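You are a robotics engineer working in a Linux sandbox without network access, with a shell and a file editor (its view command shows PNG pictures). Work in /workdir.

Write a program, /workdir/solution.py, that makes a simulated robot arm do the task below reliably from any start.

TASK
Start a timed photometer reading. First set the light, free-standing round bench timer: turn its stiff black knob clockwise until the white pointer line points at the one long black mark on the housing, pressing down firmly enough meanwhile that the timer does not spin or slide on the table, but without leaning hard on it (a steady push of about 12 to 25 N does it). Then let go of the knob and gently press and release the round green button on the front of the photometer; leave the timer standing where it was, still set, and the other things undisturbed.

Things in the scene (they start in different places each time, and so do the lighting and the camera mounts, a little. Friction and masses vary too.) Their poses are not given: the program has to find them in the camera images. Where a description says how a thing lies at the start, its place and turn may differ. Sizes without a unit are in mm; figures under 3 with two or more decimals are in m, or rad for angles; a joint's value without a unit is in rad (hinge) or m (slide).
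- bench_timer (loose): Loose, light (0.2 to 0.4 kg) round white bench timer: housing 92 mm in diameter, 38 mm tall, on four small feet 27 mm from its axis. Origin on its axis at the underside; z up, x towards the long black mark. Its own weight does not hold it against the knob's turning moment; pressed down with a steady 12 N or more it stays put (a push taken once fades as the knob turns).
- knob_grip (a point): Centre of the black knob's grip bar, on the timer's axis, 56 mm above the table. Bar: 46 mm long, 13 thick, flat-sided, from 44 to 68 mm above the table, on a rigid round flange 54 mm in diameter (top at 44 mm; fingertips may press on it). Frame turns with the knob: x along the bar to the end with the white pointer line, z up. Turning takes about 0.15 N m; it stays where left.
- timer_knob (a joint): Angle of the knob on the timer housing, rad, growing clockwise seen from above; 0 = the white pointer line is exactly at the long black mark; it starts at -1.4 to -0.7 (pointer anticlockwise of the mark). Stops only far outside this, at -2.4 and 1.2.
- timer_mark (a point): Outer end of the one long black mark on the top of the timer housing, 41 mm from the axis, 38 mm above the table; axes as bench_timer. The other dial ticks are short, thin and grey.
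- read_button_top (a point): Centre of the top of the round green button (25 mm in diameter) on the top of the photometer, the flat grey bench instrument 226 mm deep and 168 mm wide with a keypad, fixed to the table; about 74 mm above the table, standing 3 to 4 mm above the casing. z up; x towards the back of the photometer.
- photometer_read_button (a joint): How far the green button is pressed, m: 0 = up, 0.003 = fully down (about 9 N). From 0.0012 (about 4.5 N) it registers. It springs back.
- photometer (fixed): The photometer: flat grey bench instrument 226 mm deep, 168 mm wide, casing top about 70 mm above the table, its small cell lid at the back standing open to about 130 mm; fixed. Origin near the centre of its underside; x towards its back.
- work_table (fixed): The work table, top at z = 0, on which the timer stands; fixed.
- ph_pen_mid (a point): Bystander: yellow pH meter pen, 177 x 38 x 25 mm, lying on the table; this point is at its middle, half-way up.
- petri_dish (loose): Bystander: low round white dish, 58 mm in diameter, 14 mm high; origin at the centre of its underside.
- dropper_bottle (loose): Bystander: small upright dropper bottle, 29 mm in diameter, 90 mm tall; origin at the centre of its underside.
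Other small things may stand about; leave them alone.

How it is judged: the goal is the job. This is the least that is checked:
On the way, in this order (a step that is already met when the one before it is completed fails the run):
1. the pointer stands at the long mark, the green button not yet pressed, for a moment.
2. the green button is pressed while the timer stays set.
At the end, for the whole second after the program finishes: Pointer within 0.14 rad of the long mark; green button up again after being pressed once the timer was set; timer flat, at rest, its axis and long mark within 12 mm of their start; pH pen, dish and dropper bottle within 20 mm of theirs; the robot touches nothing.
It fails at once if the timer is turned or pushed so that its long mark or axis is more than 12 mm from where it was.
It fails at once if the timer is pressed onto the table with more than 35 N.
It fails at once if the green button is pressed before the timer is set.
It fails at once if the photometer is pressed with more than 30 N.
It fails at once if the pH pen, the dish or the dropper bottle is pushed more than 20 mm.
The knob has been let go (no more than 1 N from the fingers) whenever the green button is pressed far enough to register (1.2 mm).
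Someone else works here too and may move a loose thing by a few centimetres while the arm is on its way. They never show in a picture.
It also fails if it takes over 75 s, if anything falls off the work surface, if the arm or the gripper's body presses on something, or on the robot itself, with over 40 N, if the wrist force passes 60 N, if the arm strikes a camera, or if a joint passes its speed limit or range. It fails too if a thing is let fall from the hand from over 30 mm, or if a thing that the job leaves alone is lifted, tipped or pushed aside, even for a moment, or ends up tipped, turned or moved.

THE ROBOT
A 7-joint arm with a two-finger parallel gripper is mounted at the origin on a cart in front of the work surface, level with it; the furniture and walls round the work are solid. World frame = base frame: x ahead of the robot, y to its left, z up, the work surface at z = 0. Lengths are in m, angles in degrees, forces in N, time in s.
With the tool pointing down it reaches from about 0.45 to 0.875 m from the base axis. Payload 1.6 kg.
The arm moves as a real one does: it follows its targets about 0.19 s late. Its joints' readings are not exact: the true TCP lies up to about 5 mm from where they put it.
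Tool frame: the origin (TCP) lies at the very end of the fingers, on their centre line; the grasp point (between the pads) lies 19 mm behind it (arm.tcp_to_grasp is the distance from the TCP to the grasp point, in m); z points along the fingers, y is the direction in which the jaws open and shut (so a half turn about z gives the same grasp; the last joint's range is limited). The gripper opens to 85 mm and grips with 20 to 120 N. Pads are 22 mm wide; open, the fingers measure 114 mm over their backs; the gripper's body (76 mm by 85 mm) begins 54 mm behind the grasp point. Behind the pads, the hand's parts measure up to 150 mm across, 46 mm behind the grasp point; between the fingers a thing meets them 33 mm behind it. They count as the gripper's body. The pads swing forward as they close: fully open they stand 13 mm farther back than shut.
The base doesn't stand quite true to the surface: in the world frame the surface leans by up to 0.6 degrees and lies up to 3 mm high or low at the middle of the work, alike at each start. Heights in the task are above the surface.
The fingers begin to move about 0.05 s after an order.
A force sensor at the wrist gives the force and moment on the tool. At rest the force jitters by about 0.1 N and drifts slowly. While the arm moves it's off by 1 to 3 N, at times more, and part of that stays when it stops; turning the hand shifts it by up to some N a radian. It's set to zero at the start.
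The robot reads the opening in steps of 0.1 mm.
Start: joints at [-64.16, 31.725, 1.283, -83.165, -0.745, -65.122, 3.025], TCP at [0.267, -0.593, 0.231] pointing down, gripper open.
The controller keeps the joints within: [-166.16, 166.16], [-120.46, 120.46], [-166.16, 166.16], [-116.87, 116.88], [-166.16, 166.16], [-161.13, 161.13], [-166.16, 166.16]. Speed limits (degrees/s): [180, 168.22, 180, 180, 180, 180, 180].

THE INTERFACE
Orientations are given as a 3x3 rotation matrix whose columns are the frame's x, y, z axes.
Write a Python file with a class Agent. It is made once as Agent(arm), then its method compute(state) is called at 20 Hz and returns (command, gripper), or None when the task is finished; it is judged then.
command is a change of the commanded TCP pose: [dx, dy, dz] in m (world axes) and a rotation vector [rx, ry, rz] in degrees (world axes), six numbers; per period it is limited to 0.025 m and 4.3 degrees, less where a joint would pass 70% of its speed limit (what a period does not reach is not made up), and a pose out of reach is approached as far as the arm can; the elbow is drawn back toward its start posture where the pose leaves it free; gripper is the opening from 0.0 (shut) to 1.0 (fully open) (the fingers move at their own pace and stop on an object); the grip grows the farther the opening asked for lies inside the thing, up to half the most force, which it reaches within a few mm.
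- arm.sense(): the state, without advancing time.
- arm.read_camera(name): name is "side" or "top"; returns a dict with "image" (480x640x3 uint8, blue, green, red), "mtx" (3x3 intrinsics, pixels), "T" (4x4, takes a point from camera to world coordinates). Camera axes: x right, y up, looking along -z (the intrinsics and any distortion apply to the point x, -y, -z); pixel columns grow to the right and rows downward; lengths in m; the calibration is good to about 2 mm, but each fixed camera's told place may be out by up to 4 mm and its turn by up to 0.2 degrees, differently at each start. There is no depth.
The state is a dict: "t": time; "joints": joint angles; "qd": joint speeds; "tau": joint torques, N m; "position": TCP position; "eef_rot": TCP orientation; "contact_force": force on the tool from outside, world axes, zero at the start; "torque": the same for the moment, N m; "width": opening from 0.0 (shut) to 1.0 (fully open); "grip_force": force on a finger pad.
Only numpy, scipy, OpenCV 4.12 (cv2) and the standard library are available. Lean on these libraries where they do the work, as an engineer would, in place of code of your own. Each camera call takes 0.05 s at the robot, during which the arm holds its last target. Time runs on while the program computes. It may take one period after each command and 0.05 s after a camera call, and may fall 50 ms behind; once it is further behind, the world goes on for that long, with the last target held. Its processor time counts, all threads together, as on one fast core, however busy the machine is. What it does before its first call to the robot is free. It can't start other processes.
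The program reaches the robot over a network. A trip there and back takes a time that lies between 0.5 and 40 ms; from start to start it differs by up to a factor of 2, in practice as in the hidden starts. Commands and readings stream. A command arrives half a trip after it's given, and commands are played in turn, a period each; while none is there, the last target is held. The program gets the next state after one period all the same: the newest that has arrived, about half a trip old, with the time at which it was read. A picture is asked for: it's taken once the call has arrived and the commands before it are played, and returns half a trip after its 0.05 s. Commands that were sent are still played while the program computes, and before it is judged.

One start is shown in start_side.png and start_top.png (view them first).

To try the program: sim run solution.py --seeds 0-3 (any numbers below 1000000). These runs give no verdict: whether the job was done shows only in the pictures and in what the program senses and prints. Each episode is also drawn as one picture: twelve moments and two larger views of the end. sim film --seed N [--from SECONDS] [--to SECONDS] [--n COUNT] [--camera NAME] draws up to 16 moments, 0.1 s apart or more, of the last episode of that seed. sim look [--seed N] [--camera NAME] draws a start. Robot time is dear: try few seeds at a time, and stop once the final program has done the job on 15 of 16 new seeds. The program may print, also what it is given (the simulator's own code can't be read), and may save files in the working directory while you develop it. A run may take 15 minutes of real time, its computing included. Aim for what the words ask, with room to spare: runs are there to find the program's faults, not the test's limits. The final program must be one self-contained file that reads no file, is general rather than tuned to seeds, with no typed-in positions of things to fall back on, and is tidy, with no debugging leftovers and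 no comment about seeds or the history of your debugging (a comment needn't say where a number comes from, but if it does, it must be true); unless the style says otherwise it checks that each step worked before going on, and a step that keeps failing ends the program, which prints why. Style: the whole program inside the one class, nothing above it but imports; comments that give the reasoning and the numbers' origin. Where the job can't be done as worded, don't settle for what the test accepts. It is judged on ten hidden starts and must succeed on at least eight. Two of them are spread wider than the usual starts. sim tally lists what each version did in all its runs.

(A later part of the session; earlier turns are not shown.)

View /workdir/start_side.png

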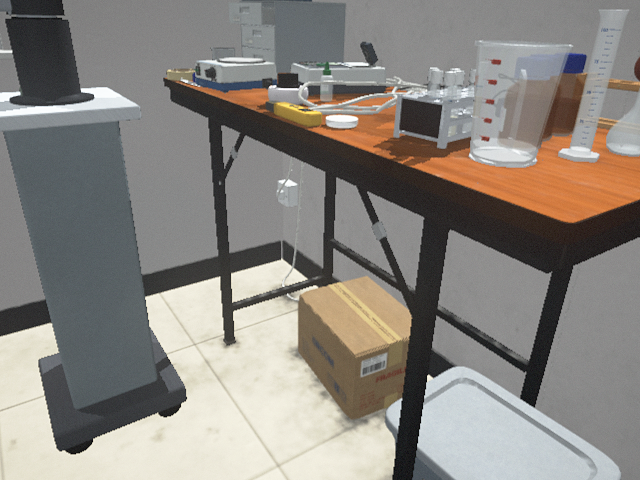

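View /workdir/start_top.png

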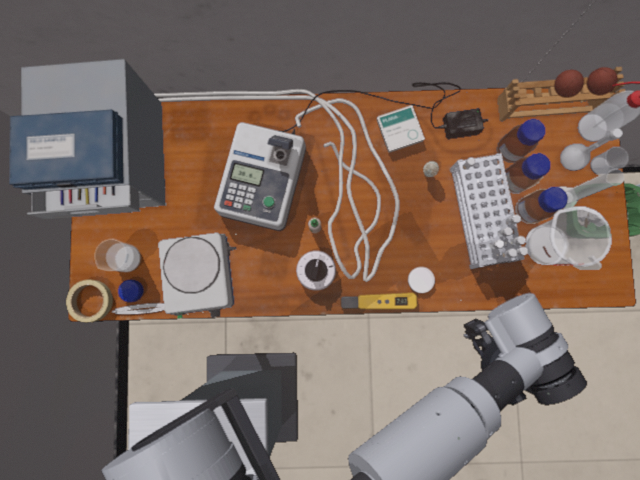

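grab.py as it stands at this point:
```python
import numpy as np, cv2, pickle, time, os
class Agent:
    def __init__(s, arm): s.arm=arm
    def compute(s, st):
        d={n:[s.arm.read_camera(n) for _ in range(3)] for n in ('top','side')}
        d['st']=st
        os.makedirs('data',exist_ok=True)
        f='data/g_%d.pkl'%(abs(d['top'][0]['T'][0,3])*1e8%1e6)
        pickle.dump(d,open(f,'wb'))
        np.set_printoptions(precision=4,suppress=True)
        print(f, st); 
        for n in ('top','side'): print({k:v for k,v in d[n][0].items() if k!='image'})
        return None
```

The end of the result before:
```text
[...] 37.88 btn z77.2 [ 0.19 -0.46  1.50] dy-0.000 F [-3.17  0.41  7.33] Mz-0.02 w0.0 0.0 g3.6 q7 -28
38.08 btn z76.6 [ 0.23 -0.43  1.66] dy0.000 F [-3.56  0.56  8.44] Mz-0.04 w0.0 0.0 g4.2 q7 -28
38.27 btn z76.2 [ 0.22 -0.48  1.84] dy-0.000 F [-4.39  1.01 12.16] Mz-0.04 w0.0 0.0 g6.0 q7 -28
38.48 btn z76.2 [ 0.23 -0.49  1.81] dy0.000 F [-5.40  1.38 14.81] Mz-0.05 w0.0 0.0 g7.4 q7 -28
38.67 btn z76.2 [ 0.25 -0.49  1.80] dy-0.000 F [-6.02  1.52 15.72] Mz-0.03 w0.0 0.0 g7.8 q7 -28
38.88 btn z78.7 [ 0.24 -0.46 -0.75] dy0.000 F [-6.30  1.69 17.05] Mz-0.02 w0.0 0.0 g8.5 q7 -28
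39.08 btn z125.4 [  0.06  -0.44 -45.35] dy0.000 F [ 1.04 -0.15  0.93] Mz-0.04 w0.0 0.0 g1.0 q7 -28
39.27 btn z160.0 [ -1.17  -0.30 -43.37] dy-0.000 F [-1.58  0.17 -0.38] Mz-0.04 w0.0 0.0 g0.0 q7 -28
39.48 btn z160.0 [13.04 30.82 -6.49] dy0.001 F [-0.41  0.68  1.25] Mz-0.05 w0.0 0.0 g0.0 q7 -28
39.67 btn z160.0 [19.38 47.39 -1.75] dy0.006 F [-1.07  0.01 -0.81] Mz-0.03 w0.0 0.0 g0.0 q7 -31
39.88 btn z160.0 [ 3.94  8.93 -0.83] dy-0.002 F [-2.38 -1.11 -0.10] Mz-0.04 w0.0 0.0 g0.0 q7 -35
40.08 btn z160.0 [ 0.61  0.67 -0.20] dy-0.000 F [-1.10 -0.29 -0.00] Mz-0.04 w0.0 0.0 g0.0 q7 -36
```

```bash
cd /workdir; cat > fk.py <<'E'
import pickle,numpy as np
from scipy.spatial.transform import Rotation as Ro
L=pickle.load(open('log.pkl','rb'))
import itertools
best=None
for sg in itertools.product([1,-1],repeat=2):
    A=[];B=[]
    for l in L[::5]:
        q=np.radians(l['joints'])*[1,1,1,sg[0],1,sg[1],1];R=np.eye(3);Rs=[]
        for a,ax in zip(q,'zyzyzyz'): R=R@Ro.from_euler(ax,a).as_matrix();Rs.append(R)
        A.append(np.c_[[0,0,1],Rs[2][:,2],Rs[4][:,2],Rs[6][:,2],Rs[2][:,0],Rs[3][:,0],Rs[4][:,1],Rs[5][:,0]]);B.append(l['position'])
    x,res,*_=np.linalg.lstsq(np.vstack(A),np.hstack(B),rcond=1e-3);print(sg,x.round(4),np.std(np.vstack(A)@x-np.hstack(B)))
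for l in L[::60]: print(np.hypot(*l['position'][:2]).round(3),l['position'][2].round(3),l['joints'].round(1))
E
python3 fk.py
```

```text
(1, 1) [ 0.0137  0.582   0.3076 -0.0154  0.735  -0.1154 -0.0281 -0.0029] 0.003244121958632335
(1, -1) [-4.000e-04  6.451e-01  2.532e-01  3.780e-02  7.098e-01 -1.843e-01
 -2.750e-02 -3.700e-03] 0.002855176598156888
(-1, 1) [ 0.0095  0.3056  0.4137 -0.035   0.0388 -0.2086 -0.0277  0.0084] 0.002448112379117535
(-1, -1) [ 4.000e-04  3.647e-01  3.788e-01 -1.000e-04  5.180e-02 -1.233e-01
 -2.830e-02 -1.600e-03] 0.0030283060668197287
0.65 0.231 [-64.2  31.7   1.3 -83.2  -0.7 -65.1   3. ]
0.632 0.152 [-27.2  33.5   6.9 -92.3  -4.7 -54.5   7.6]
0.64 0.051 [-27.   42.3   2.  -93.4  -1.9 -44.2   1.9]
0.64 0.05 [-26.2  42.6   0.6 -93.1  -0.6 -44.3   0.9]
0.639 0.053 [-37.5  40.3  17.2 -97.3 -15.6 -44.8 -76.3]
0.64 0.054 [-29.8  41.4   5.8 -94.3  -5.4 -44.5 -85.4]
0.641 0.054 [-27.2  42.1   2.  -93.1  -1.8 -44.8 -88.3]
0.641 0.048 [-26.4  42.8   0.7 -92.9  -0.6 -44.3 -89.3]
0.641 0.049 [-26.1  42.9   0.2 -92.8  -0.2 -44.4 -89.6]
0.641 0.049 [-24.1  43.5  -2.8 -91.9   2.8 -44.6 -78.5]
0.641 0.049 [-22.8  43.9  -4.8 -91.4   4.7 -44.9 -51.4]
0.632 0.089 [ -4.6  39.4  -1.7 -92.8   1.5 -47.7 -28.8]
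0.631 0.081 [ -5.3  39.8  -0.7 -93.4   0.7 -46.8 -28.2]
0.618 0.16 [-12.6  33.   -1.  -92.4   0.7 -54.6 -35.6]
```

```bash
cd /workdir; cat > head.txt <<'E'
import cv2
import numpy as np
from scipy import ndimage, optimize
from scipy.spatial.transform import Rotation


class Agent:
    """Sets the bench timer to its long mark, then presses the photometer's green button.

    The top camera gives directions well, but its mounting error and the arm's own can
    add up to the 12 mm that the timer may shift. So the hand finds the middle of the
    knob's bar by touch before it grips, and the same correction then serves for the
    button. The job is a generator: each `yield` is one control period, after which
    compute() sends the change of the targets (self.target, self.yaw, self.opening).
    Units are m, rad, N and s; yaw is the direction of the tool's x axis from above.
    """

    # From the task's description.
    PERIOD = 0.05
    FULL_OPENING = 0.085
    DIAL_Z, FLANGE_Z, BAR_TOP_Z, BUTTON_Z = 0.038, 0.044, 0.068, 0.074
    FLANGE_RADIUS, BAR_LENGTH, BAR_THICKNESS = 0.027, 0.046, 0.013

    GRID = 0.002             # about one pixel of the top camera on the table
    TRAVEL_Z = 0.16          # 30 mm over the photometer's open lid
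    HEIGHT_DOUBT = 0.010     # 5 mm from the arm, 3 from the table, 2 from its lean
    PUSH = 18.0              # the middle of the 12 to 25 N asked for
    SET_TOLERANCE = 0.07     # half of what is allowed; the rest is for the camera
    LAST_TRY_AT = 42.0       # a try and the button need about 32 of the 75 s

    class StepFailed(Exception):
        """A step's check did not pass."""

    def __init__(self, arm):
        self.arm = arm
        self.state = arm.sense()
        self.sent_position = np.array(self.state["position"], dtype=float)
        self.sent_rotation = np.array(self.state["eef_rot"], dtype=float)
        self.target = self.sent_position.copy()
        self.yaw = np.arctan2(self.sent_rotation[1, 0], self.sent_rotation[0, 0])
        self.opening = self.FULL_OPENING
        self.correction = np.zeros(3)    # where the arm feels a thing less where it is seen
        self.job = self.run()

    def compute(self, state):
        self.state = state
        try:
            next(self.job)
        except StopIteration:
            return None
        rotation = Rotation.from_euler("xz", [np.pi, self.yaw]).as_matrix()
        turn = Rotation.from_matrix(rotation @ self.sent_rotation.T).as_rotvec(degrees=True)
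        command = np.r_[self.target - self.sent_position, turn]
        self.sent_position, self.sent_rotation = self.target.copy(), rotation
        return command, self.opening / self.FULL_OPENING

    # ----------------------------------------------------------------- the job

    def run(self):
        try:
            # The arm hides nothing at the start, and the photometer is fixed.
            view, button = yield from self.see(self.find_button, "the green button")
            view, timer = yield from self.see(self.find_timer, "the timer")
            yield from self.set_timer(view, timer)
            yield from self.press_button(button)
            print("Done: timer set, button pressed and released.")
        except self.StepFailed as failure:
            print(f"Giving up: {failure}.")
            yield from self.withdraw()

    def see(self, finder, name):
        """A fresh view and what the finder makes of it, in up to three looks."""
        for _ in range(3):
            view = self.photograph()
            found = finder(view)
            if found is not None:
                return view, found
            yield from self.wait(0.3)
        raise self.StepFailed(f"{name} cannot be seen")

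    def set_timer(self, view, centre):
        """Looks and turns until the camera shows the pointer at the mark."""
        mark = None
        gripped = False
        pointer = self.find_pointer(view, centre)
        yaw = self.yaw if pointer is None else self.grip_yaw(centre, pointer) - np.pi / 2
        for tries_left in (3, 2, 1, 0):
            # Always look from close by: the timer may be moved while the arm travels.
            yield from self.travel(self.lookout(view, centre), yaw)
            view, centre = yield from self.see(self.find_timer, "the timer")
            pointer = self.find_pointer(view, centre)
            if pointer is None:
                raise self.StepFailed("the pointer cannot be seen")
            # At first the mark is 1.05 +- 0.35 clockwise of the pointer (0.08 is added
            # for measuring error); once the knob is turned, it is sought where it was.
            expected, spread = (mark, 0.25) if gripped else (pointer - 1.05, 0.43)
            mark = self.find_mark(view, centre, expected, spread)
            if mark is None:
                raise self.StepFailed("the long mark cannot be seen")
            to_go = self.wrap(mark - pointer)
            print(f"Timer at {centre.round(4)}, knob at {to_go:+.3f} rad.")
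            if abs(to_go) < self.SET_TOLERANCE:
                return
            if not tries_left or self.state["t"] > self.LAST_TRY_AT:
                raise self.StepFailed("the timer could not be set")
            try:
                yield from self.centre_on_bar(centre, self.grip_yaw(centre, pointer))
                gripped = True
                yield from self.turn_knob(to_go)
            except self.StepFailed as failure:
                print(f"Looking again: {failure}.")
            yield from self.withdraw()
            yaw = self.yaw

    def lookout(self, view, centre):
        """A place near the timer at which the arm does not hide it from the top camera."""
        camera = view["T"][:3, 3]
        # The sight line at the height of the hand's widest part, 65 mm above its tips.
        share = (self.TRAVEL_Z + 0.065 - self.DIAL_Z) / (camera[2] - self.DIAL_Z)
        sight = centre + share * (camera[:2] - centre)
        # Half the hand and half the timer make 121 mm. To the left, towards the base,
        # the rest of the arm leads away from the camera; 0.5 m out it reaches with ease.
        place = sight + [0, 0.135]
        return np.r_[place * max(1, 0.5 / np.linalg.norm(place)), self.TRAVEL_Z]

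    def grip_yaw(self, centre, pointer):
        """Of the two yaws that put the jaws across the bar, the one easier on the wrist.
        The last joint is at zero with x pointing away from the base; the work spans
        90 degrees clockwise from this yaw, so the joint stays within 135 of its 166."""
        ideal = np.arctan2(centre[1], centre[0]) + np.pi / 4
        return ideal + self.wrap(pointer - ideal, np.pi)

    def centre_on_bar(self, centre, yaw):
        """Feels an end of the bar, then a side; ends with the jaws loosely astride it."""
        # 14 mm of room at each finger covers the camera's and the arm's errors together.
        room = 0.028
        self.opening = self.BAR_LENGTH + room
        yield from self.move([*centre, self.TRAVEL_Z], yaw - np.pi / 2)
        # This wide the tips stand about 10 mm behind the TCP, so they still clear the
        # bar here. The rest is guarded, in case the bar is not where it was seen.
        yield from self.travel([*centre, self.BAR_TOP_Z + 0.001])
        if (yield from self.lower(self.FLANGE_Z + 0.008, speed=0.008, limit=4.0)):
            raise self.StepFailed("a finger came down on something")
        middle = yield from self.feel_middle(self.BAR_LENGTH)
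        self.opening = self.BAR_LENGTH + room
        yield from self.wait(0.1)
        yield from self.move([*middle, (self.FLANGE_Z + self.BAR_TOP_Z) / 2], yaw)
        yield from self.wait(0.15)
        self.opening = self.BAR_THICKNESS + room
        middle = yield from self.feel_middle(self.BAR_THICKNESS)
        self.opening += 0.004
        yield from self.move([*middle, self.target[2]])
        self.correction[:2] = middle - centre

    def feel_middle(self, size):
        """xy of the middle of a thing of this size between the jaws.
        Only the fingers move, so the wrist sensor is good to 0.1 N and notices a touch
        too light to slide the timer. Its sign tells the side, the opening the distance."""
        yield from self.wait(0.35)
        jaw = self.sent_rotation[:, 1]
        free = (yield from self.tare()) @ jaw
        while self.opening > size - 0.004:
            self.opening -= 0.0005
            yield
            touch = self.force() @ jaw - free
            gap = self.width() - size
            pad = self.state["grip_force"]
            if pad > 0.1 and abs(touch) > 0.4:
                return (self.target + np.sign(touch) * jaw * max(gap, 0) / 2)[:2]
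            if pad > 3:    # both fingers at once: centred already, if the size is right
                if abs(gap) < 0.003:
                    return self.target[:2].copy()
                break
            if pad < 0.05:    # follow the sensor's drift while nothing touches
                free += 0.1 * touch
        raise self.StepFailed("the fingers did not find the knob's bar")

    def turn_knob(self, angle):
        """Sets the fingertips on the flange, grips the bar and turns it under a steady push."""
        yield from self.wait(0.2)
        self.opening = self.BAR_THICKNESS + 0.004
        zero = yield from self.tare()
        if not (yield from self.lower(self.FLANGE_Z - self.HEIGHT_DOUBT, 0.005, 3.0, zero)):
            raise self.StepFailed("the fingertips did not reach the flange")
        self.correction[2] = self.target[2] - self.FLANGE_Z
        unloaded = self.target.copy()
        while self.opening > self.BAR_THICKNESS - 0.006:    # far enough in for the full grip
            self.opening -= 0.001
            yield
        yield from self.wait(0.2)
        if abs(self.width() - self.BAR_THICKNESS) > 0.003 or self.state["grip_force"] < 15:
            raise self.StepFailed("the bar is not in the grip")
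        try:
            # The turn goes on only while the push is there; at its end the push is kept
            # for eight periods, twice the arm's lag.
            shares = np.r_[self.ease(abs(angle) / 0.35), np.ones(8)]
            for yaw in self.yaw + angle * shares:
                patience = self.state["t"] + 5
                while (yield from self.hold_push(zero)) < self.PUSH - 3:
                    if self.state["t"] > patience:
                        raise self.StepFailed("the push on the timer does not build up")
                self.yaw = yaw
        finally:
            self.rest = unloaded
        # Take the push off before opening, or the fingertips would drag on the flange.
        yield from self.move(unloaded + [0, 0, 0.0005])
        yield from self.wait(0.3)

    def hold_push(self, zero):
        """One period of force control on the knob; returns the push that was measured."""
        force = self.force() - zero
        # The arm flexes sideways as it pushes, so it also yields to side forces beyond
        # 1.5 N, about what the sensor shifts by in the turn.
        error = np.r_[force[:2] - np.clip(force[:2], -1.5, 1.5), force[2] - self.PUSH]
        # At the measured 10 to 15 N/mm this gain settles in about half a second, slow
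        # enough for the arm's lag of 0.19 s.
        self.target += np.clip(7e-6 * error, -0.0002, 0.0002)
        yield
        return force[2]

    def press_button(self, seen):
        """Presses with shut fingers, and checks by the travel that the button gave way."""
        top = np.r_[seen, self.BUTTON_Z] + self.correction
        ahead = np.arctan2(top[1], top[0])
        self.opening = 0.0
        yield from self.move([*top[:2], self.TRAVEL_Z], np.clip(self.yaw, ahead - 2.2, ahead + 2.2))
        for _ in range(2):
            yield from self.travel(top + [0, 0, 0.008])
            zero = yield from self.tare()
            # 8 N is well past the 4.5 N that registers, and the arm's lag takes it to
            # about the 9 N of the end stop.
            first_touch = None
            while self.force()[2] - zero[2] < 8 and self.target[2] > top[2] - self.HEIGHT_DOUBT:
                if self.force()[2] - zero[2] < 2.5 or first_touch is None:
                    first_touch = self.state["position"][2]
                self.target[2] -= 0.003 * self.PERIOD
                yield
            self.target[2] += 0.0004    # the target runs this far ahead of the arm, or more
            pressed = (yield from self.tare())[2] - zero[2]
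            travel = first_touch - self.state["position"][2]
            print(f"Button: {pressed:.1f} N, {1000 * travel:.1f} mm.")
            # From 2.5 to 8 N the button's spring gives about 2 mm, the casing next to none.
            if pressed > 6 and travel > 0.0012:
                yield from self.travel([*top[:2], self.TRAVEL_Z])
                return
        raise self.StepFailed("the green button did not give way")

    # ------------------------------------------------------------------ motion

    def force(self):
        return np.asarray(self.state["contact_force"])

    def width(self):
        return self.state["width"] * self.FULL_OPENING

    def wait(self, seconds):
        for _ in range(round(seconds / self.PERIOD)):
            yield

    def tare(self):
        """The wrist force, averaged over a quarter of a second."""
        readings = []
        for _ in range(5):
            yield
            readings.append(self.force())
        return np.mean(readings, axis=0)

    def ease(self, seconds):
        """Shares from 0 to 1, one a period, that start and stop smoothly."""
        steps = int(max(seconds, 0.4) / self.PERIOD) + 1
        return (1 - np.cos(np.linspace(0, np.pi, steps + 1)[1:])) / 2

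    def move(self, position, yaw=None):
        """A straight move at a mean 0.16 m/s and 0.85 rad/s at most. Its peak, 3.8 degrees
        a period, is under the controller's limit, so no part of a command is lost."""
        start, start_yaw = self.target.copy(), self.yaw
        shift = np.asarray(position) - start
        turn = 0.0 if yaw is None else yaw - start_yaw
        for share in self.ease(max(np.linalg.norm(shift) / 0.16, abs(turn) / 0.85)):
            self.target, self.yaw = start + share * shift, start_yaw + share * turn
            yield

    def travel(self, position, yaw=None):
        """Moves, and waits until the arm is there."""
        yield from self.move(position, yaw)
        for _ in range(3):
            yield from self.wait(0.4)
            if np.linalg.norm(self.state["position"] - self.target) < 0.002:
                return
        raise self.StepFailed(f"the arm cannot reach {self.target.round(3)}")

    def lower(self, floor, speed, limit, zero=None):
        """Goes down as far as floor; stops early, and returns True, on meeting a force."""
        if zero is None:
            zero = yield from self.tare()
        while self.target[2] > floor:
            self.target[2] = max(floor, self.target[2] - speed * self.PERIOD)
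            yield
            if self.force()[2] - zero[2] > limit:
                self.target[2] = self.state["position"][2]    # take back the target's lead
                return True
        return False

    def withdraw(self):
        """Lets go and rises straight up."""
        self.opening = min(self.width() + 0.014, self.FULL_OPENING)
        yield from self.wait(0.3)
        yield from self.move([*self.target[:2], self.TRAVEL_Z])

E
python3 - <<'E'
h=open('head.txt').read()
a=h.index("        try:\n            # The turn goes"); b=h.index("        finally:")
body=h[a:b].split('\n')[1:]
h=h[:a]+'\n'.join(l[4:] for l in body)+h[h.index("        # Take the push off"):]
open('solution.py','w').write(h+open('vis.txt').read())
E
cat > mk.sh <<'E'
# logging wrapper around solution.py
sed 's/^class Agent:/class Base:/' solution.py > dbg.py
cat >> dbg.py <<'X'

import pickle
class Agent(Base):
    def __init__(s,arm): super().__init__(arm); s.log=[]; s.views=[]
    def photograph(s):
        v=super().photograph(); s.views.append(v); return v
    def compute(s,st):
        g=s.job; n=[]
        while g is not None and hasattr(g,'gi_code'): n.append(g.gi_code.co_name); g=g.gi_yieldfrom
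        s.log.append(dict(st,cp=s.target.copy(),yaw=s.yaw,w=s.opening,ph='/'.join(n[-2:])))
        r=super().compute(st)
        if r is None:
            k='%d'%(abs(s.views[0]['T'][0,3])*1e8%1e6)
            pickle.dump(s.log,open('data/l_%s.pkl'%k,'wb')); pickle.dump(s.views,open('data/v_%s.pkl'%k,'wb'))
            H=[l for l in s.log if 'hold_push' in l['ph']]
            if H:
                F=np.array([l['contact_force'] for l in H if abs(l['yaw']-H[0]['yaw'])>.002])
                print('push %.1f-%.1f lat %.1f'%(F[:,2].min(),F[:,2].max(),np.hypot(F[:,0],F[:,1]).max()),end=' ')
            print('id',k,'corr',(s.correction*1e3).round(1),'qmax',np.abs([l['joints'] for l in s.log]).max(0).round())
        return r
X
E
sh mk.sh; sim run dbg.py --seeds 12-15
```

```text
seed 12: ran (36.36 s)
  peaks (forces smoothed over 0.04 s; joint_speed as a share of its limit): {'wrist_N': 19.52, 'joint_speed': 0.39}
  printed:
    Timer at [ 0.425  -0.1709], knob at -1.135 rad.
    Timer at [ 0.4241 -0.1706], knob at +0.014 rad.
    Button: 8.6 N, 2.6 mm.
    Done: timer set, button pressed and released.
    push 16.9-19.9 lat 3.4 id 948895 corr [ 1.  -4.5  4.7] qmax [ 64.  44.  41. 117.  36.  65. 106.]
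seed 13: ran (36.34 s)
  peaks (forces smoothed over 0.04 s; joint_speed as a share of its limit): {'wrist_N': 23.6, 'joint_speed': 0.33}
  printed:
    Timer at [ 0.5115 -0.2016], knob at -0.973 rad.
    Timer at [ 0.5115 -0.2014], knob at +0.002 rad.
    Button: 8.8 N, 2.5 mm.
    Done: timer set, button pressed and released.
    push 15.8-23.8 lat 4.2 id 767657 corr [-0.6 -3.2  4.9] qmax [ 64.  41.  15. 114.  15.  65. 112.]
seed 14: ran (35.17 s)
  peaks (forces smoothed over 0.04 s; joint_speed as a share of its limit): {'wrist_N': 19.59, 'joint_speed': 0.38}
  printed:
    Timer at [ 0.4194 -0.2343], knob at -0.936 rad.
    Timer at [ 0.4189 -0.2341], knob at -0.023 rad.
    Button: 8.7 N, 2.6 mm.
    Done: timer set, button pressed and released.
    push 16.4-19.3 lat 3.7 id 394226 corr [ 1.9 -7.1  4.2] qmax [ 64.  42.  24. 117.  20.  65. 135.]
seed 15: ran (36.12 s)
  peaks (forces smoothed over 0.04 s; joint_speed as a share of its limit): {'wrist_N': 23.37, 'joint_speed': 0.33}
  printed:
    Timer at [ 0.5111 -0.2878], knob at -0.979 rad.
    Timer at [ 0.511  -0.2879], knob at -0.032 rad.
    Button: 8.8 N, 2.5 mm.
    Done: timer set, button pressed and released.
    push 15.6-23.7 lat 5.8 id 631612 corr [ 1.  -5.1  4.3] qmax [ 64.  42.  16. 109.  14.  65.  70.]
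seed 12 drawn, picture: /workdir/pics/film_22_12.png
seed 13 drawn, picture: /workdir/pics/film_22_13.png
seed 14 drawn, picture: /workdir/pics/film_22_14.png
seed 15 drawn, picture: /workdir/pics/film_22_15.png
4 run
```

```bash
cd /workdir; cat > pl2.py <<'E'
import pickle,numpy as np,sys
L=pickle.load(open(sys.argv[1],'rb')); np.set_printoptions(precision=1,suppress=True,floatmode='fixed',linewidth=200)
for l in L[::int(sys.argv[4])]:
    if float(sys.argv[2])<=l['t']<=float(sys.argv[3]):
        R=l['eef_rot'];print('%.2f'%l['t'],l['ph'][-22:],'r%.0f z%.1f'%(np.hypot(*l['cp'][:2])*1e3,l['cp'][2]*1e3),(l['position']-l['cp'])*1e3,'tilt%.2f'%np.degrees(np.arccos(-R[2,2])),'dy%.3f'%((np.arctan2(R[1,0],R[0,0])-l['yaw']+np.pi)%(2*np.pi)-np.pi),'F',l['contact_force'],'w%.1f'%(l['width']*85),l['joints'])
E
python3 pl2.py data/l_948895.pkl 0 40 8
```

View /workdir/pics/film_22_12.png

```text
0.00 run r650 z230.9 [0.0 0.0 0.0] tilt0.06 dy0.000 F [0.0 0.0 0.0] w85.0 [-64.2  31.7   1.3 -83.2  -0.7 -65.1   3.0]
0.92 travel/move r638 z228.7 [ -5.7 -12.6   1.9] tilt0.03 dy-0.020 F [-0.3 -0.5  0.3] w85.0 [-63.9  31.4   1.3 -83.8  -0.7 -64.8   3.0]
1.32 travel/move r607 z222.6 [-12.2 -28.5   4.3] tilt0.06 dy-0.044 F [ 0.4 -0.4  0.2] w85.0 [-61.7  29.5   1.4 -87.6  -0.7 -62.8   2.7]
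1.72 travel/move r564 z213.1 [-17.3 -41.3   6.1] tilt0.07 dy-0.063 F [-0.4 -0.9 -0.2] w85.0 [-57.2  26.1   1.7 -94.3  -0.9 -59.5   2.6]
2.12 travel/move r521 z201.6 [-20.7 -49.4   7.4] tilt0.09 dy-0.075 F [ 0.4  0.3 -0.4] w85.0 [ -50.4   22.4    2.5 -101.9   -1.2  -55.6    3.5]
2.52 travel/move r492 z189.3 [-21.6 -51.6   7.8] tilt0.10 dy-0.079 F [ 0.0 -1.2  0.4] w85.0 [ -41.6   19.5    4.0 -108.5   -1.7  -52.0    6.2]
2.92 travel/move r481 z177.7 [-19.9 -47.5   7.3] tilt0.11 dy-0.072 F [-0.3  0.1 -0.1] w85.0 [ -31.6   18.2    5.3 -112.5   -2.2  -49.3    9.9]
3.32 travel/move r486 z168.3 [-15.7 -37.7   7.0] tilt0.23 dy-0.056 F [ 0.2 -0.0  0.0] w85.0 [ -22.1   18.5    6.2 -113.8   -2.7  -47.6   13.6]
3.72 travel/move r496 z162.1 [-10.4 -23.2   4.2] tilt0.10 dy-0.035 F [-0.1 -0.1 -0.0] w85.0 [ -15.0   19.8    6.9 -113.4   -3.2  -46.9   16.4]
4.12 travel/move r500 z160.0 [-2.4 -6.3  1.2] tilt0.07 dy-0.007 F [-0.1 -0.1  0.1] w85.0 [ -10.7   21.1    6.6 -112.4   -3.3  -46.7   17.5]
4.52 travel/wait r500 z160.0 [ 0.1 -0.9  0.5] tilt0.09 dy-0.000 F [-0.0 -0.2 -0.0] w85.0 [  -8.9   21.5    5.2 -111.9   -2.7  -46.7   17.1]
5.19 centre_on_bar/move r475 z160.0 [25.9 37.4 -0.4] tilt0.03 dy0.005 F [-0.5  1.0 -0.3] w74.0 [  -8.9   21.3    3.2 -112.5   -1.6  -46.3   14.2]
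5.59 centre_on_bar/move r458 z160.0 [14.8 20.0  0.4] tilt0.05 dy0.000 F [-0.3 -1.0 -0.3] w74.0 [ -13.5   19.7   -2.5 -115.2    1.1  -45.1    2.8]
5.99 travel/move r458 z91.8 [ 1.7 -0.6 48.7] tilt0.41 dy-0.001 F [-0.1 -0.6  0.6] w74.0 [ -12.5   22.0   -7.6 -116.0    4.5  -41.8   -3.5]
6.39 travel/wait r458 z69.0 [-0.9 -0.3  3.4] tilt0.25 dy-0.001 F [-0.0 -0.3 -0.5] w74.0 [  -6.9   31.3  -15.3 -116.5   14.1  -34.2  -12.3]
6.79 lower/tare r458 z69.0 [ 0.7 -0.7  1.4] tilt0.19 dy-0.000 F [-0.0 -0.0  0.3] w74.0 [  -6.6   31.6  -15.7 -116.5   14.9  -33.6  -13.1]
7.19 centre_on_bar/lower r458 z66.2 [ 0.2 -0.5  2.2] tilt0.08 dy0.000 F [-0.1 -0.2  0.5] w74.0 [  -6.5   31.8  -15.8 -116.5   15.1  -33.4  -13.3]
7.59 centre_on_bar/lower r458 z63.0 [ 0.2 -0.5  2.2] tilt0.07 dy0.000 F [ 0.0 -0.2  0.6] w74.0 [  -6.4   32.3  -16.0 -116.5   15.6  -33.1  -13.8]
7.99 centre_on_bar/lower r458 z59.8 [ 0.1 -0.5  2.2] tilt0.06 dy0.000 F [-0.0 -0.2  0.3] w74.0 [  -6.3   32.7  -16.2 -116.6   16.2  -32.8  -14.3]
8.39 centre_on_bar/lower r458 z56.6 [ 0.2 -0.5  2.2] tilt0.06 dy0.000 F [ 0.2 -0.3  0.1] w74.0 [  -6.1   33.1  -16.4 -116.6   16.7  -32.4  -14.8]
8.79 centre_on_bar/lower r458 z53.4 [ 0.1 -0.4  2.2] tilt0.05 dy-0.000 F [ 0.0 -0.0  0.2] w74.0 [  -6.1   33.6  -16.5 -116.6   17.2  -32.1  -15.3]
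9.19 feel_middle/wait r458 z52.0 [ 0.1 -0.5  0.7] tilt0.05 dy-0.000 F [-0.0 -0.2  0.3] w74.0 [  -6.0   33.9  -16.7 -116.6   17.7  -31.8  -15.7]
9.59 feel_middle/tare r458 z52.0 [ 0.2 -0.5  0.5] tilt0.07 dy0.000 F [-0.0 -0.2  0.5] w74.0 [  -6.0   34.0  -16.7 -116.6   17.7  -31.8  -15.7]
9.99 tre_on_bar/feel_middle r458 z52.0 [ 0.2 -0.5  0.5] tilt0.07 dy0.000 F [ 0.1 -0.1  0.5] w70.8 [  -6.0   34.0  -16.7 -116.6   17.7  -31.7  -15.7]
10.39 tre_on_bar/feel_middle r458 z52.0 [ 0.1 -0.5  0.4] tilt0.05 dy-0.000 F [ 0.2 -0.1  0.3] w66.8 [  -6.0   34.0  -16.7 -116.6   17.7  -31.8  -15.7]
10.79 tre_on_bar/feel_middle r458 z52.0 [ 0.1 -0.5  0.4] tilt0.05 dy-0.000 F [ 0.0 -0.4  0.2] w62.8 [  -6.0   34.0  -16.7 -116.6   17.7  -31.8  -15.7]
11.19 tre_on_bar/feel_middle r458 z52.0 [ 0.1 -0.5  0.3] tilt0.05 dy-0.000 F [-0.1 -0.3  0.2] w58.8 [  -6.0   34.0  -16.7 -116.6   17.7  -31.7  -15.7]
11.59 tre_on_bar/feel_middle r458 z52.0 [ 0.1 -0.5  0.3] tilt0.05 dy-0.000 F [ 0.0 -0.3  0.4] w54.8 [  -6.0   34.0  -16.7 -116.6   17.7  -31.8  -15.7]
11.99 centre_on_bar/move r458 z52.1 [ 0.0 -0.8  0.3] tilt0.08 dy-0.043 F [ 0.2 -0.2  0.4] w74.0 [  -6.0   34.0  -16.7 -116.6   17.7  -31.7  -15.9]
12.39 centre_on_bar/move r458 z53.0 [ 0.2  0.8 -0.9] tilt0.00 dy-0.209 F [-0.1 -0.2 -0.0] w74.0 [  -6.0   34.0  -16.6 -116.6   17.7  -31.7  -25.1]
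12.79 centre_on_bar/move r458 z54.3 [ 0.6  0.9 -1.2] tilt0.05 dy-0.295 F [-0.2 -0.1  0.5] w74.0 [  -6.4   33.8  -16.2 -116.7   17.2  -31.7  -49.2]
13.19 centre_on_bar/move r458 z55.4 [ 0.6  0.8 -1.1] tilt0.04 dy-0.250 F [ 0.6 -0.4 -0.1] w74.0 [  -6.8   33.5  -15.9 -116.7   16.7  -31.8  -78.2]
13.59 centre_on_bar/move r458 z56.0 [ 0.5  0.4 -0.6] tilt0.03 dy-0.095 F [ 0.7  0.1 -0.1] w74.0 [  -7.1   33.3  -15.7 -116.7   16.4  -31.9  -99.3]
13.99 feel_middle/wait r458 z56.0 [ 0.3 -0.1  0.1] tilt0.05 dy-0.003 F [ 0.5 -0.0  0.1] w60.0 [  -7.2   33.2  -15.6 -116.7   16.2  -32.0 -104.6]
14.39 feel_middle/tare r458 z56.0 [ 0.2 -0.5  0.4] tilt0.06 dy-0.000 F [ 0.4  0.1 -0.0] w41.0 [  -7.3   33.2  -15.5 -116.7   16.1  -32.1 -104.8]
14.79 tre_on_bar/feel_middle r458 z56.0 [ 0.2 -0.5  0.4] tilt0.06 dy-0.000 F [0.5 0.1 0.2] w37.8 [  -7.3   33.2  -15.5 -116.7   16.1  -32.1 -104.8]
15.19 tre_on_bar/feel_middle r458 z56.0 [ 0.1 -0.5  0.4] tilt0.06 dy-0.000 F [0.5 0.1 0.1] w33.7 [  -7.3   33.2  -15.5 -116.7   16.1  -32.1 -104.8]
15.59 tre_on_bar/feel_middle r458 z56.0 [ 0.2 -0.5  0.4] tilt0.06 dy-0.000 F [0.4 0.1 0.1] w29.8 [  -7.3   33.2  -15.5 -116.7   16.1  -32.1 -104.8]
15.99 tre_on_bar/feel_middle r458 z56.0 [ 0.1 -0.5  0.4] tilt0.06 dy-0.000 F [ 0.3 -0.0  0.1] w25.8 [  -7.3   33.2  -15.5 -116.7   16.1  -32.1 -104.8]
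16.39 tre_on_bar/feel_middle r458 z56.0 [ 0.1 -0.5  0.4] tilt0.06 dy-0.000 F [ 0.3 -0.0  0.1] w21.8 [  -7.3   33.2  -15.5 -116.7   16.1  -32.1 -104.8]
16.79 tre_on_bar/feel_middle r458 z56.0 [ 0.2 -0.5  0.4] tilt0.06 dy-0.000 F [ 1.9 -0.7  0.8] w17.8 [  -7.3   33.2  -15.5 -116.7   16.1  -32.1 -104.8]
17.19 centre_on_bar/move r461 z56.0 [-2.2  0.3  0.6] tilt0.08 dy0.000 F [ 0.4  0.0 -0.0] w21.0 [  -7.3   33.2  -15.5 -116.7   16.1  -32.2 -104.8]
17.59 turn_knob/tare r461 z56.0 [-0.0 -0.4  0.5] tilt0.06 dy0.000 F [0.3 0.1 0.1] w17.2 [  -7.4   33.3  -15.5 -116.4   16.1  -32.3 -104.7]
17.99 turn_knob/lower r461 z54.5 [-0.1 -0.5  1.5] tilt0.07 dy0.000 F [ 0.4 -0.0  0.4] w17.0 [  -7.4   33.4  -15.5 -116.4   16.1  -32.3 -104.7]
18.39 turn_knob/lower r461 z52.5 [ 0.2 -0.4  1.4] tilt0.09 dy0.000 F [ 0.4 -0.0  0.3] w17.0 [  -7.4   33.6  -15.5 -116.4   16.4  -32.0 -105.0]
18.79 turn_knob/lower r461 z50.5 [ 0.2 -0.7  1.6] tilt0.06 dy-0.000 F [ 0.6 -0.0  0.3] w17.0 [  -7.3   33.9  -15.7 -116.4   16.7  -31.8 -105.3]
19.19 turn_knob/lower r461 z48.5 [ 0.4 -0.5  1.6] tilt0.06 dy0.000 F [0.4 0.2 0.3] w17.0 [  -7.2   34.1  -15.7 -116.4   17.0  -31.6 -105.6]
19.59 set_timer/turn_knob r461 z48.7 [ 0.5 -0.6 -0.1] tilt0.09 dy0.000 F [ 1.0  1.4 13.1] w16.6 [  -7.2   34.4  -15.8 -116.4   17.3  -31.4 -105.9]
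19.99 set_timer/turn_knob r461 z48.7 [ 0.5 -0.7  0.2] tilt0.06 dy0.000 F [-0.1  1.7 11.2] w11.8 [  -7.1   34.4  -15.9 -116.4   17.4  -31.4 -105.9]
20.39 turn_knob/hold_push r461 z48.5 [ 0.5 -0.6  0.4] tilt0.06 dy0.000 F [ 0.1  1.8 10.9] w11.8 [  -7.1   34.4  -15.9 -116.4   17.4  -31.4 -105.9]
20.79 turn_knob/hold_push r461 z48.1 [ 0.5 -0.7  0.8] tilt0.07 dy0.000 F [0.2 1.4 9.9] w11.8 [  -7.1   34.4  -16.0 -116.4   17.4  -31.4 -105.9]
21.19 turn_knob/hold_push r461 z47.6 [ 0.5 -0.7  1.3] tilt0.09 dy0.000 F [0.1 1.1 9.7] w11.8 [  -7.1   34.4  -16.0 -116.4   17.5  -31.4 -106.0]
21.59 turn_knob/hold_push r461 z47.3 [ 0.5 -0.7  1.5] tilt0.10 dy0.001 F [-0.0  2.0 16.4] w11.8 [  -7.0   34.4  -16.0 -116.4   17.5  -31.4 -106.0]
21.99 turn_knob/hold_push r461 z47.3 [ 0.5 -0.7  1.5] tilt0.13 dy0.038 F [-1.5  3.1 19.9] w11.8 [  -6.9   34.4  -16.2 -116.3   17.8  -31.4 -105.4]
22.39 turn_knob/hold_push r461 z47.4 [ 0.5 -0.8  1.5] tilt0.14 dy0.080 F [-1.3  2.6 18.7] w11.8 [  -6.0   34.8  -17.5 -116.0   19.2  -31.7 -101.8]
22.79 turn_knob/hold_push r461 z47.4 [ 0.6 -0.8  1.5] tilt0.15 dy0.110 F [-1.0  2.2 18.8] w11.8 [  -4.4   35.6  -19.7 -115.4   21.7  -32.3  -95.2]
23.19 turn_knob/hold_push r461 z47.4 [ 0.6 -0.9  1.5] tilt0.16 dy0.125 F [-1.0  2.4 18.6] w11.8 [  -2.4   36.6  -22.6 -114.7   24.9  -33.2  -86.6]
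23.59 turn_knob/hold_push r461 z47.4 [ 0.7 -0.9  1.5] tilt0.17 dy0.121 F [-0.5  2.2 18.1] w11.8 [  -0.3   37.9  -25.7 -114.0   28.4  -34.2  -77.2]
23.99 turn_knob/hold_push r460 z47.5 [ 0.7 -1.0  1.5] tilt0.18 dy0.099 F [-0.6  2.1 18.5] w11.8 [   1.5   39.0  -28.6 -113.3   31.5  -35.3  -68.5]
24.39 turn_knob/hold_push r460 z47.5 [ 0.7 -1.0  1.5] tilt0.19 dy0.063 F [-0.4  1.8 18.5] w11.8 [   2.9   40.0  -30.8 -112.8   34.0  -36.1  -61.7]
24.79 turn_knob/hold_push r460 z47.5 [ 0.7 -1.0  1.5] tilt0.19 dy0.019 F [-0.2  2.3 18.6] w11.8 [   3.7   40.6  -32.0 -112.5   35.3  -36.6  -57.9]
25.19 turn_knob/move r460 z47.5 [ 0.7 -1.1  1.5] tilt0.20 dy0.002 F [-0.1  1.9 17.4] w11.8 [   3.8   40.7  -32.2 -112.5   35.5  -36.7  -57.1]
25.59 turn_knob/move r461 z49.2 [ 0.7 -0.6 -0.1] tilt0.19 dy0.001 F [1.2 0.4 7.2] w11.8 [   3.8   40.7  -32.2 -112.5   35.5  -36.8  -57.1]
25.99 withdraw/wait r461 z49.2 [ 0.2 -0.3  0.1] tilt0.07 dy-0.001 F [ 1.1 -0.2 -2.8] w12.3 [   3.8   40.7  -32.3 -112.5   35.5  -36.9  -57.0]
26.39 withdraw/move r461 z70.1 [ -0.7  -0.2 -20.2] tilt0.09 dy-0.001 F [-0.2 -0.0 -0.5] w25.8 [   3.9   40.7  -32.4 -112.5   35.4  -37.1  -56.9]
26.79 withdraw/move r461 z154.5 [  0.6  -0.6 -42.8] tilt0.08 dy0.000 F [ 0.8 -0.9  0.0] w25.8 [   8.0   35.8  -37.5 -110.2   30.8  -44.3  -52.6]
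27.19 travel/move r469 z160.0 [-17.9 -28.5  -0.8] tilt0.14 dy-0.002 F [-0.9 -0.9  0.6] w25.8 [  11.5   32.3  -40.9 -107.8   27.3  -49.9  -48.6]
27.59 travel/move r498 z160.0 [-22.1 -36.0   0.7] tilt0.08 dy-0.001 F [-1.2  0.2  0.1] w25.8 [  18.8   33.7  -40.1 -104.9   27.2  -51.3  -39.5]
27.99 travel/wait r500 z160.0 [-1.4 -0.8 -0.4] tilt0.15 dy0.002 F [-0.0 -0.1  0.1] w25.8 [  21.5   34.1  -37.4 -102.9   25.6  -51.9  -33.1]
28.67 press_button/move r533 z160.0 [-27.2  11.2   0.7] tilt0.10 dy-0.000 F [-1.0  0.3  0.1] w0.1 [  19.6   33.2  -34.7 -102.7   23.6  -51.4  -31.3]
29.07 press_button/move r618 z160.0 [-41.9  18.1   1.0] tilt0.15 dy0.000 F [ 0.4 -0.3  0.3] w0.0 [ 12.0  37.1 -29.3 -93.4  21.1 -55.0 -30.1]
29.47 travel/move r634 z134.7 [-3.2  0.1 24.0] tilt0.05 dy-0.001 F [-0.0 -0.4  0.5] w0.0 [  5.8  40.4 -23.8 -85.2  18.0 -58.1 -28.0]
29.87 travel/wait r634 z86.7 [ 0.1  0.3 14.0] tilt0.05 dy0.001 F [-0.1 -0.0 -0.3] w0.0 [  3.3  43.4 -19.4 -87.7  16.9 -51.8 -27.4]
30.27 press_button/tare r634 z86.7 [ 0.3 -0.5  0.7] tilt0.06 dy0.000 F [ 0.1 -0.2  0.0] w0.0 [  1.6  43.5 -16.6 -88.8  14.9 -49.8 -25.9]
30.67 run/press_button r634 z85.9 [ 0.2 -0.5  1.1] tilt0.07 dy-0.000 F [0.0 0.0 0.1] w0.0 [  0.3  42.9 -14.4 -89.3  12.9 -49.4 -24.4]
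31.07 run/press_button r634 z84.7 [ 0.1 -0.5  1.1] tilt0.06 dy-0.000 F [ 0.0 -0.2  0.2] w0.0 [ -0.8  42.4 -12.5 -89.8  11.2 -48.9 -23.1]
31.47 run/press_button r634 z83.5 [ 0.1 -0.5  1.1] tilt0.06 dy-0.000 F [ 0.0 -0.3  0.3] w0.0 [ -1.8  42.0 -10.9 -90.3   9.7 -48.6 -22.0]
31.87 run/press_button r634 z82.3 [ 0.1 -0.5  1.1] tilt0.06 dy-0.000 F [ 0.0 -0.2  0.3] w0.0 [ -2.7  41.8  -9.4 -90.7   8.4 -48.2 -21.0]
32.27 run/press_button r634 z81.1 [ 0.1 -0.5  1.1] tilt0.06 dy-0.000 F [ 0.1 -0.3  0.4] w0.0 [ -3.5  41.5  -8.2 -91.0   7.3 -47.9 -20.1]
32.67 run/press_button r634 z79.9 [ 0.1 -0.5  1.1] tilt0.06 dy-0.000 F [ 0.2 -0.2  0.3] w0.0 [ -4.2  41.4  -7.1 -91.3   6.4 -47.7 -19.4]
33.07 run/press_button r634 z78.7 [ 0.1 -0.5  1.3] tilt0.06 dy0.000 F [-0.9  0.1  3.7] w0.0 [ -4.7  41.2  -6.2 -91.6   5.5 -47.4 -18.7]
33.47 run/press_button r634 z77.5 [ 0.1 -0.5  1.4] tilt0.06 dy-0.000 F [-1.7  0.5  6.3] w0.0 [ -5.3  41.1  -5.4 -91.8   4.8 -47.2 -18.2]
33.87 press_button/tare r634 z76.9 [ 0.2 -0.5  1.1] tilt0.06 dy-0.000 F [-2.2  0.8  8.6] w0.0 [ -5.7  41.0  -4.7 -92.0   4.2 -47.1 -17.7]
34.27 travel/move r634 z101.2 [  0.2  -0.5 -22.7] tilt0.07 dy-0.000 F [-1.8  0.5  5.5] w0.0 [ -6.1  40.8  -4.1 -92.2   3.7 -47.0 -17.2]
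34.67 travel/wait r634 z160.0 [  0.6  -0.5 -20.3] tilt0.18 dy0.000 F [0.3 0.5 0.8] w0.0 [ -6.3  36.3  -3.8 -90.1   2.8 -53.5 -16.6]
```

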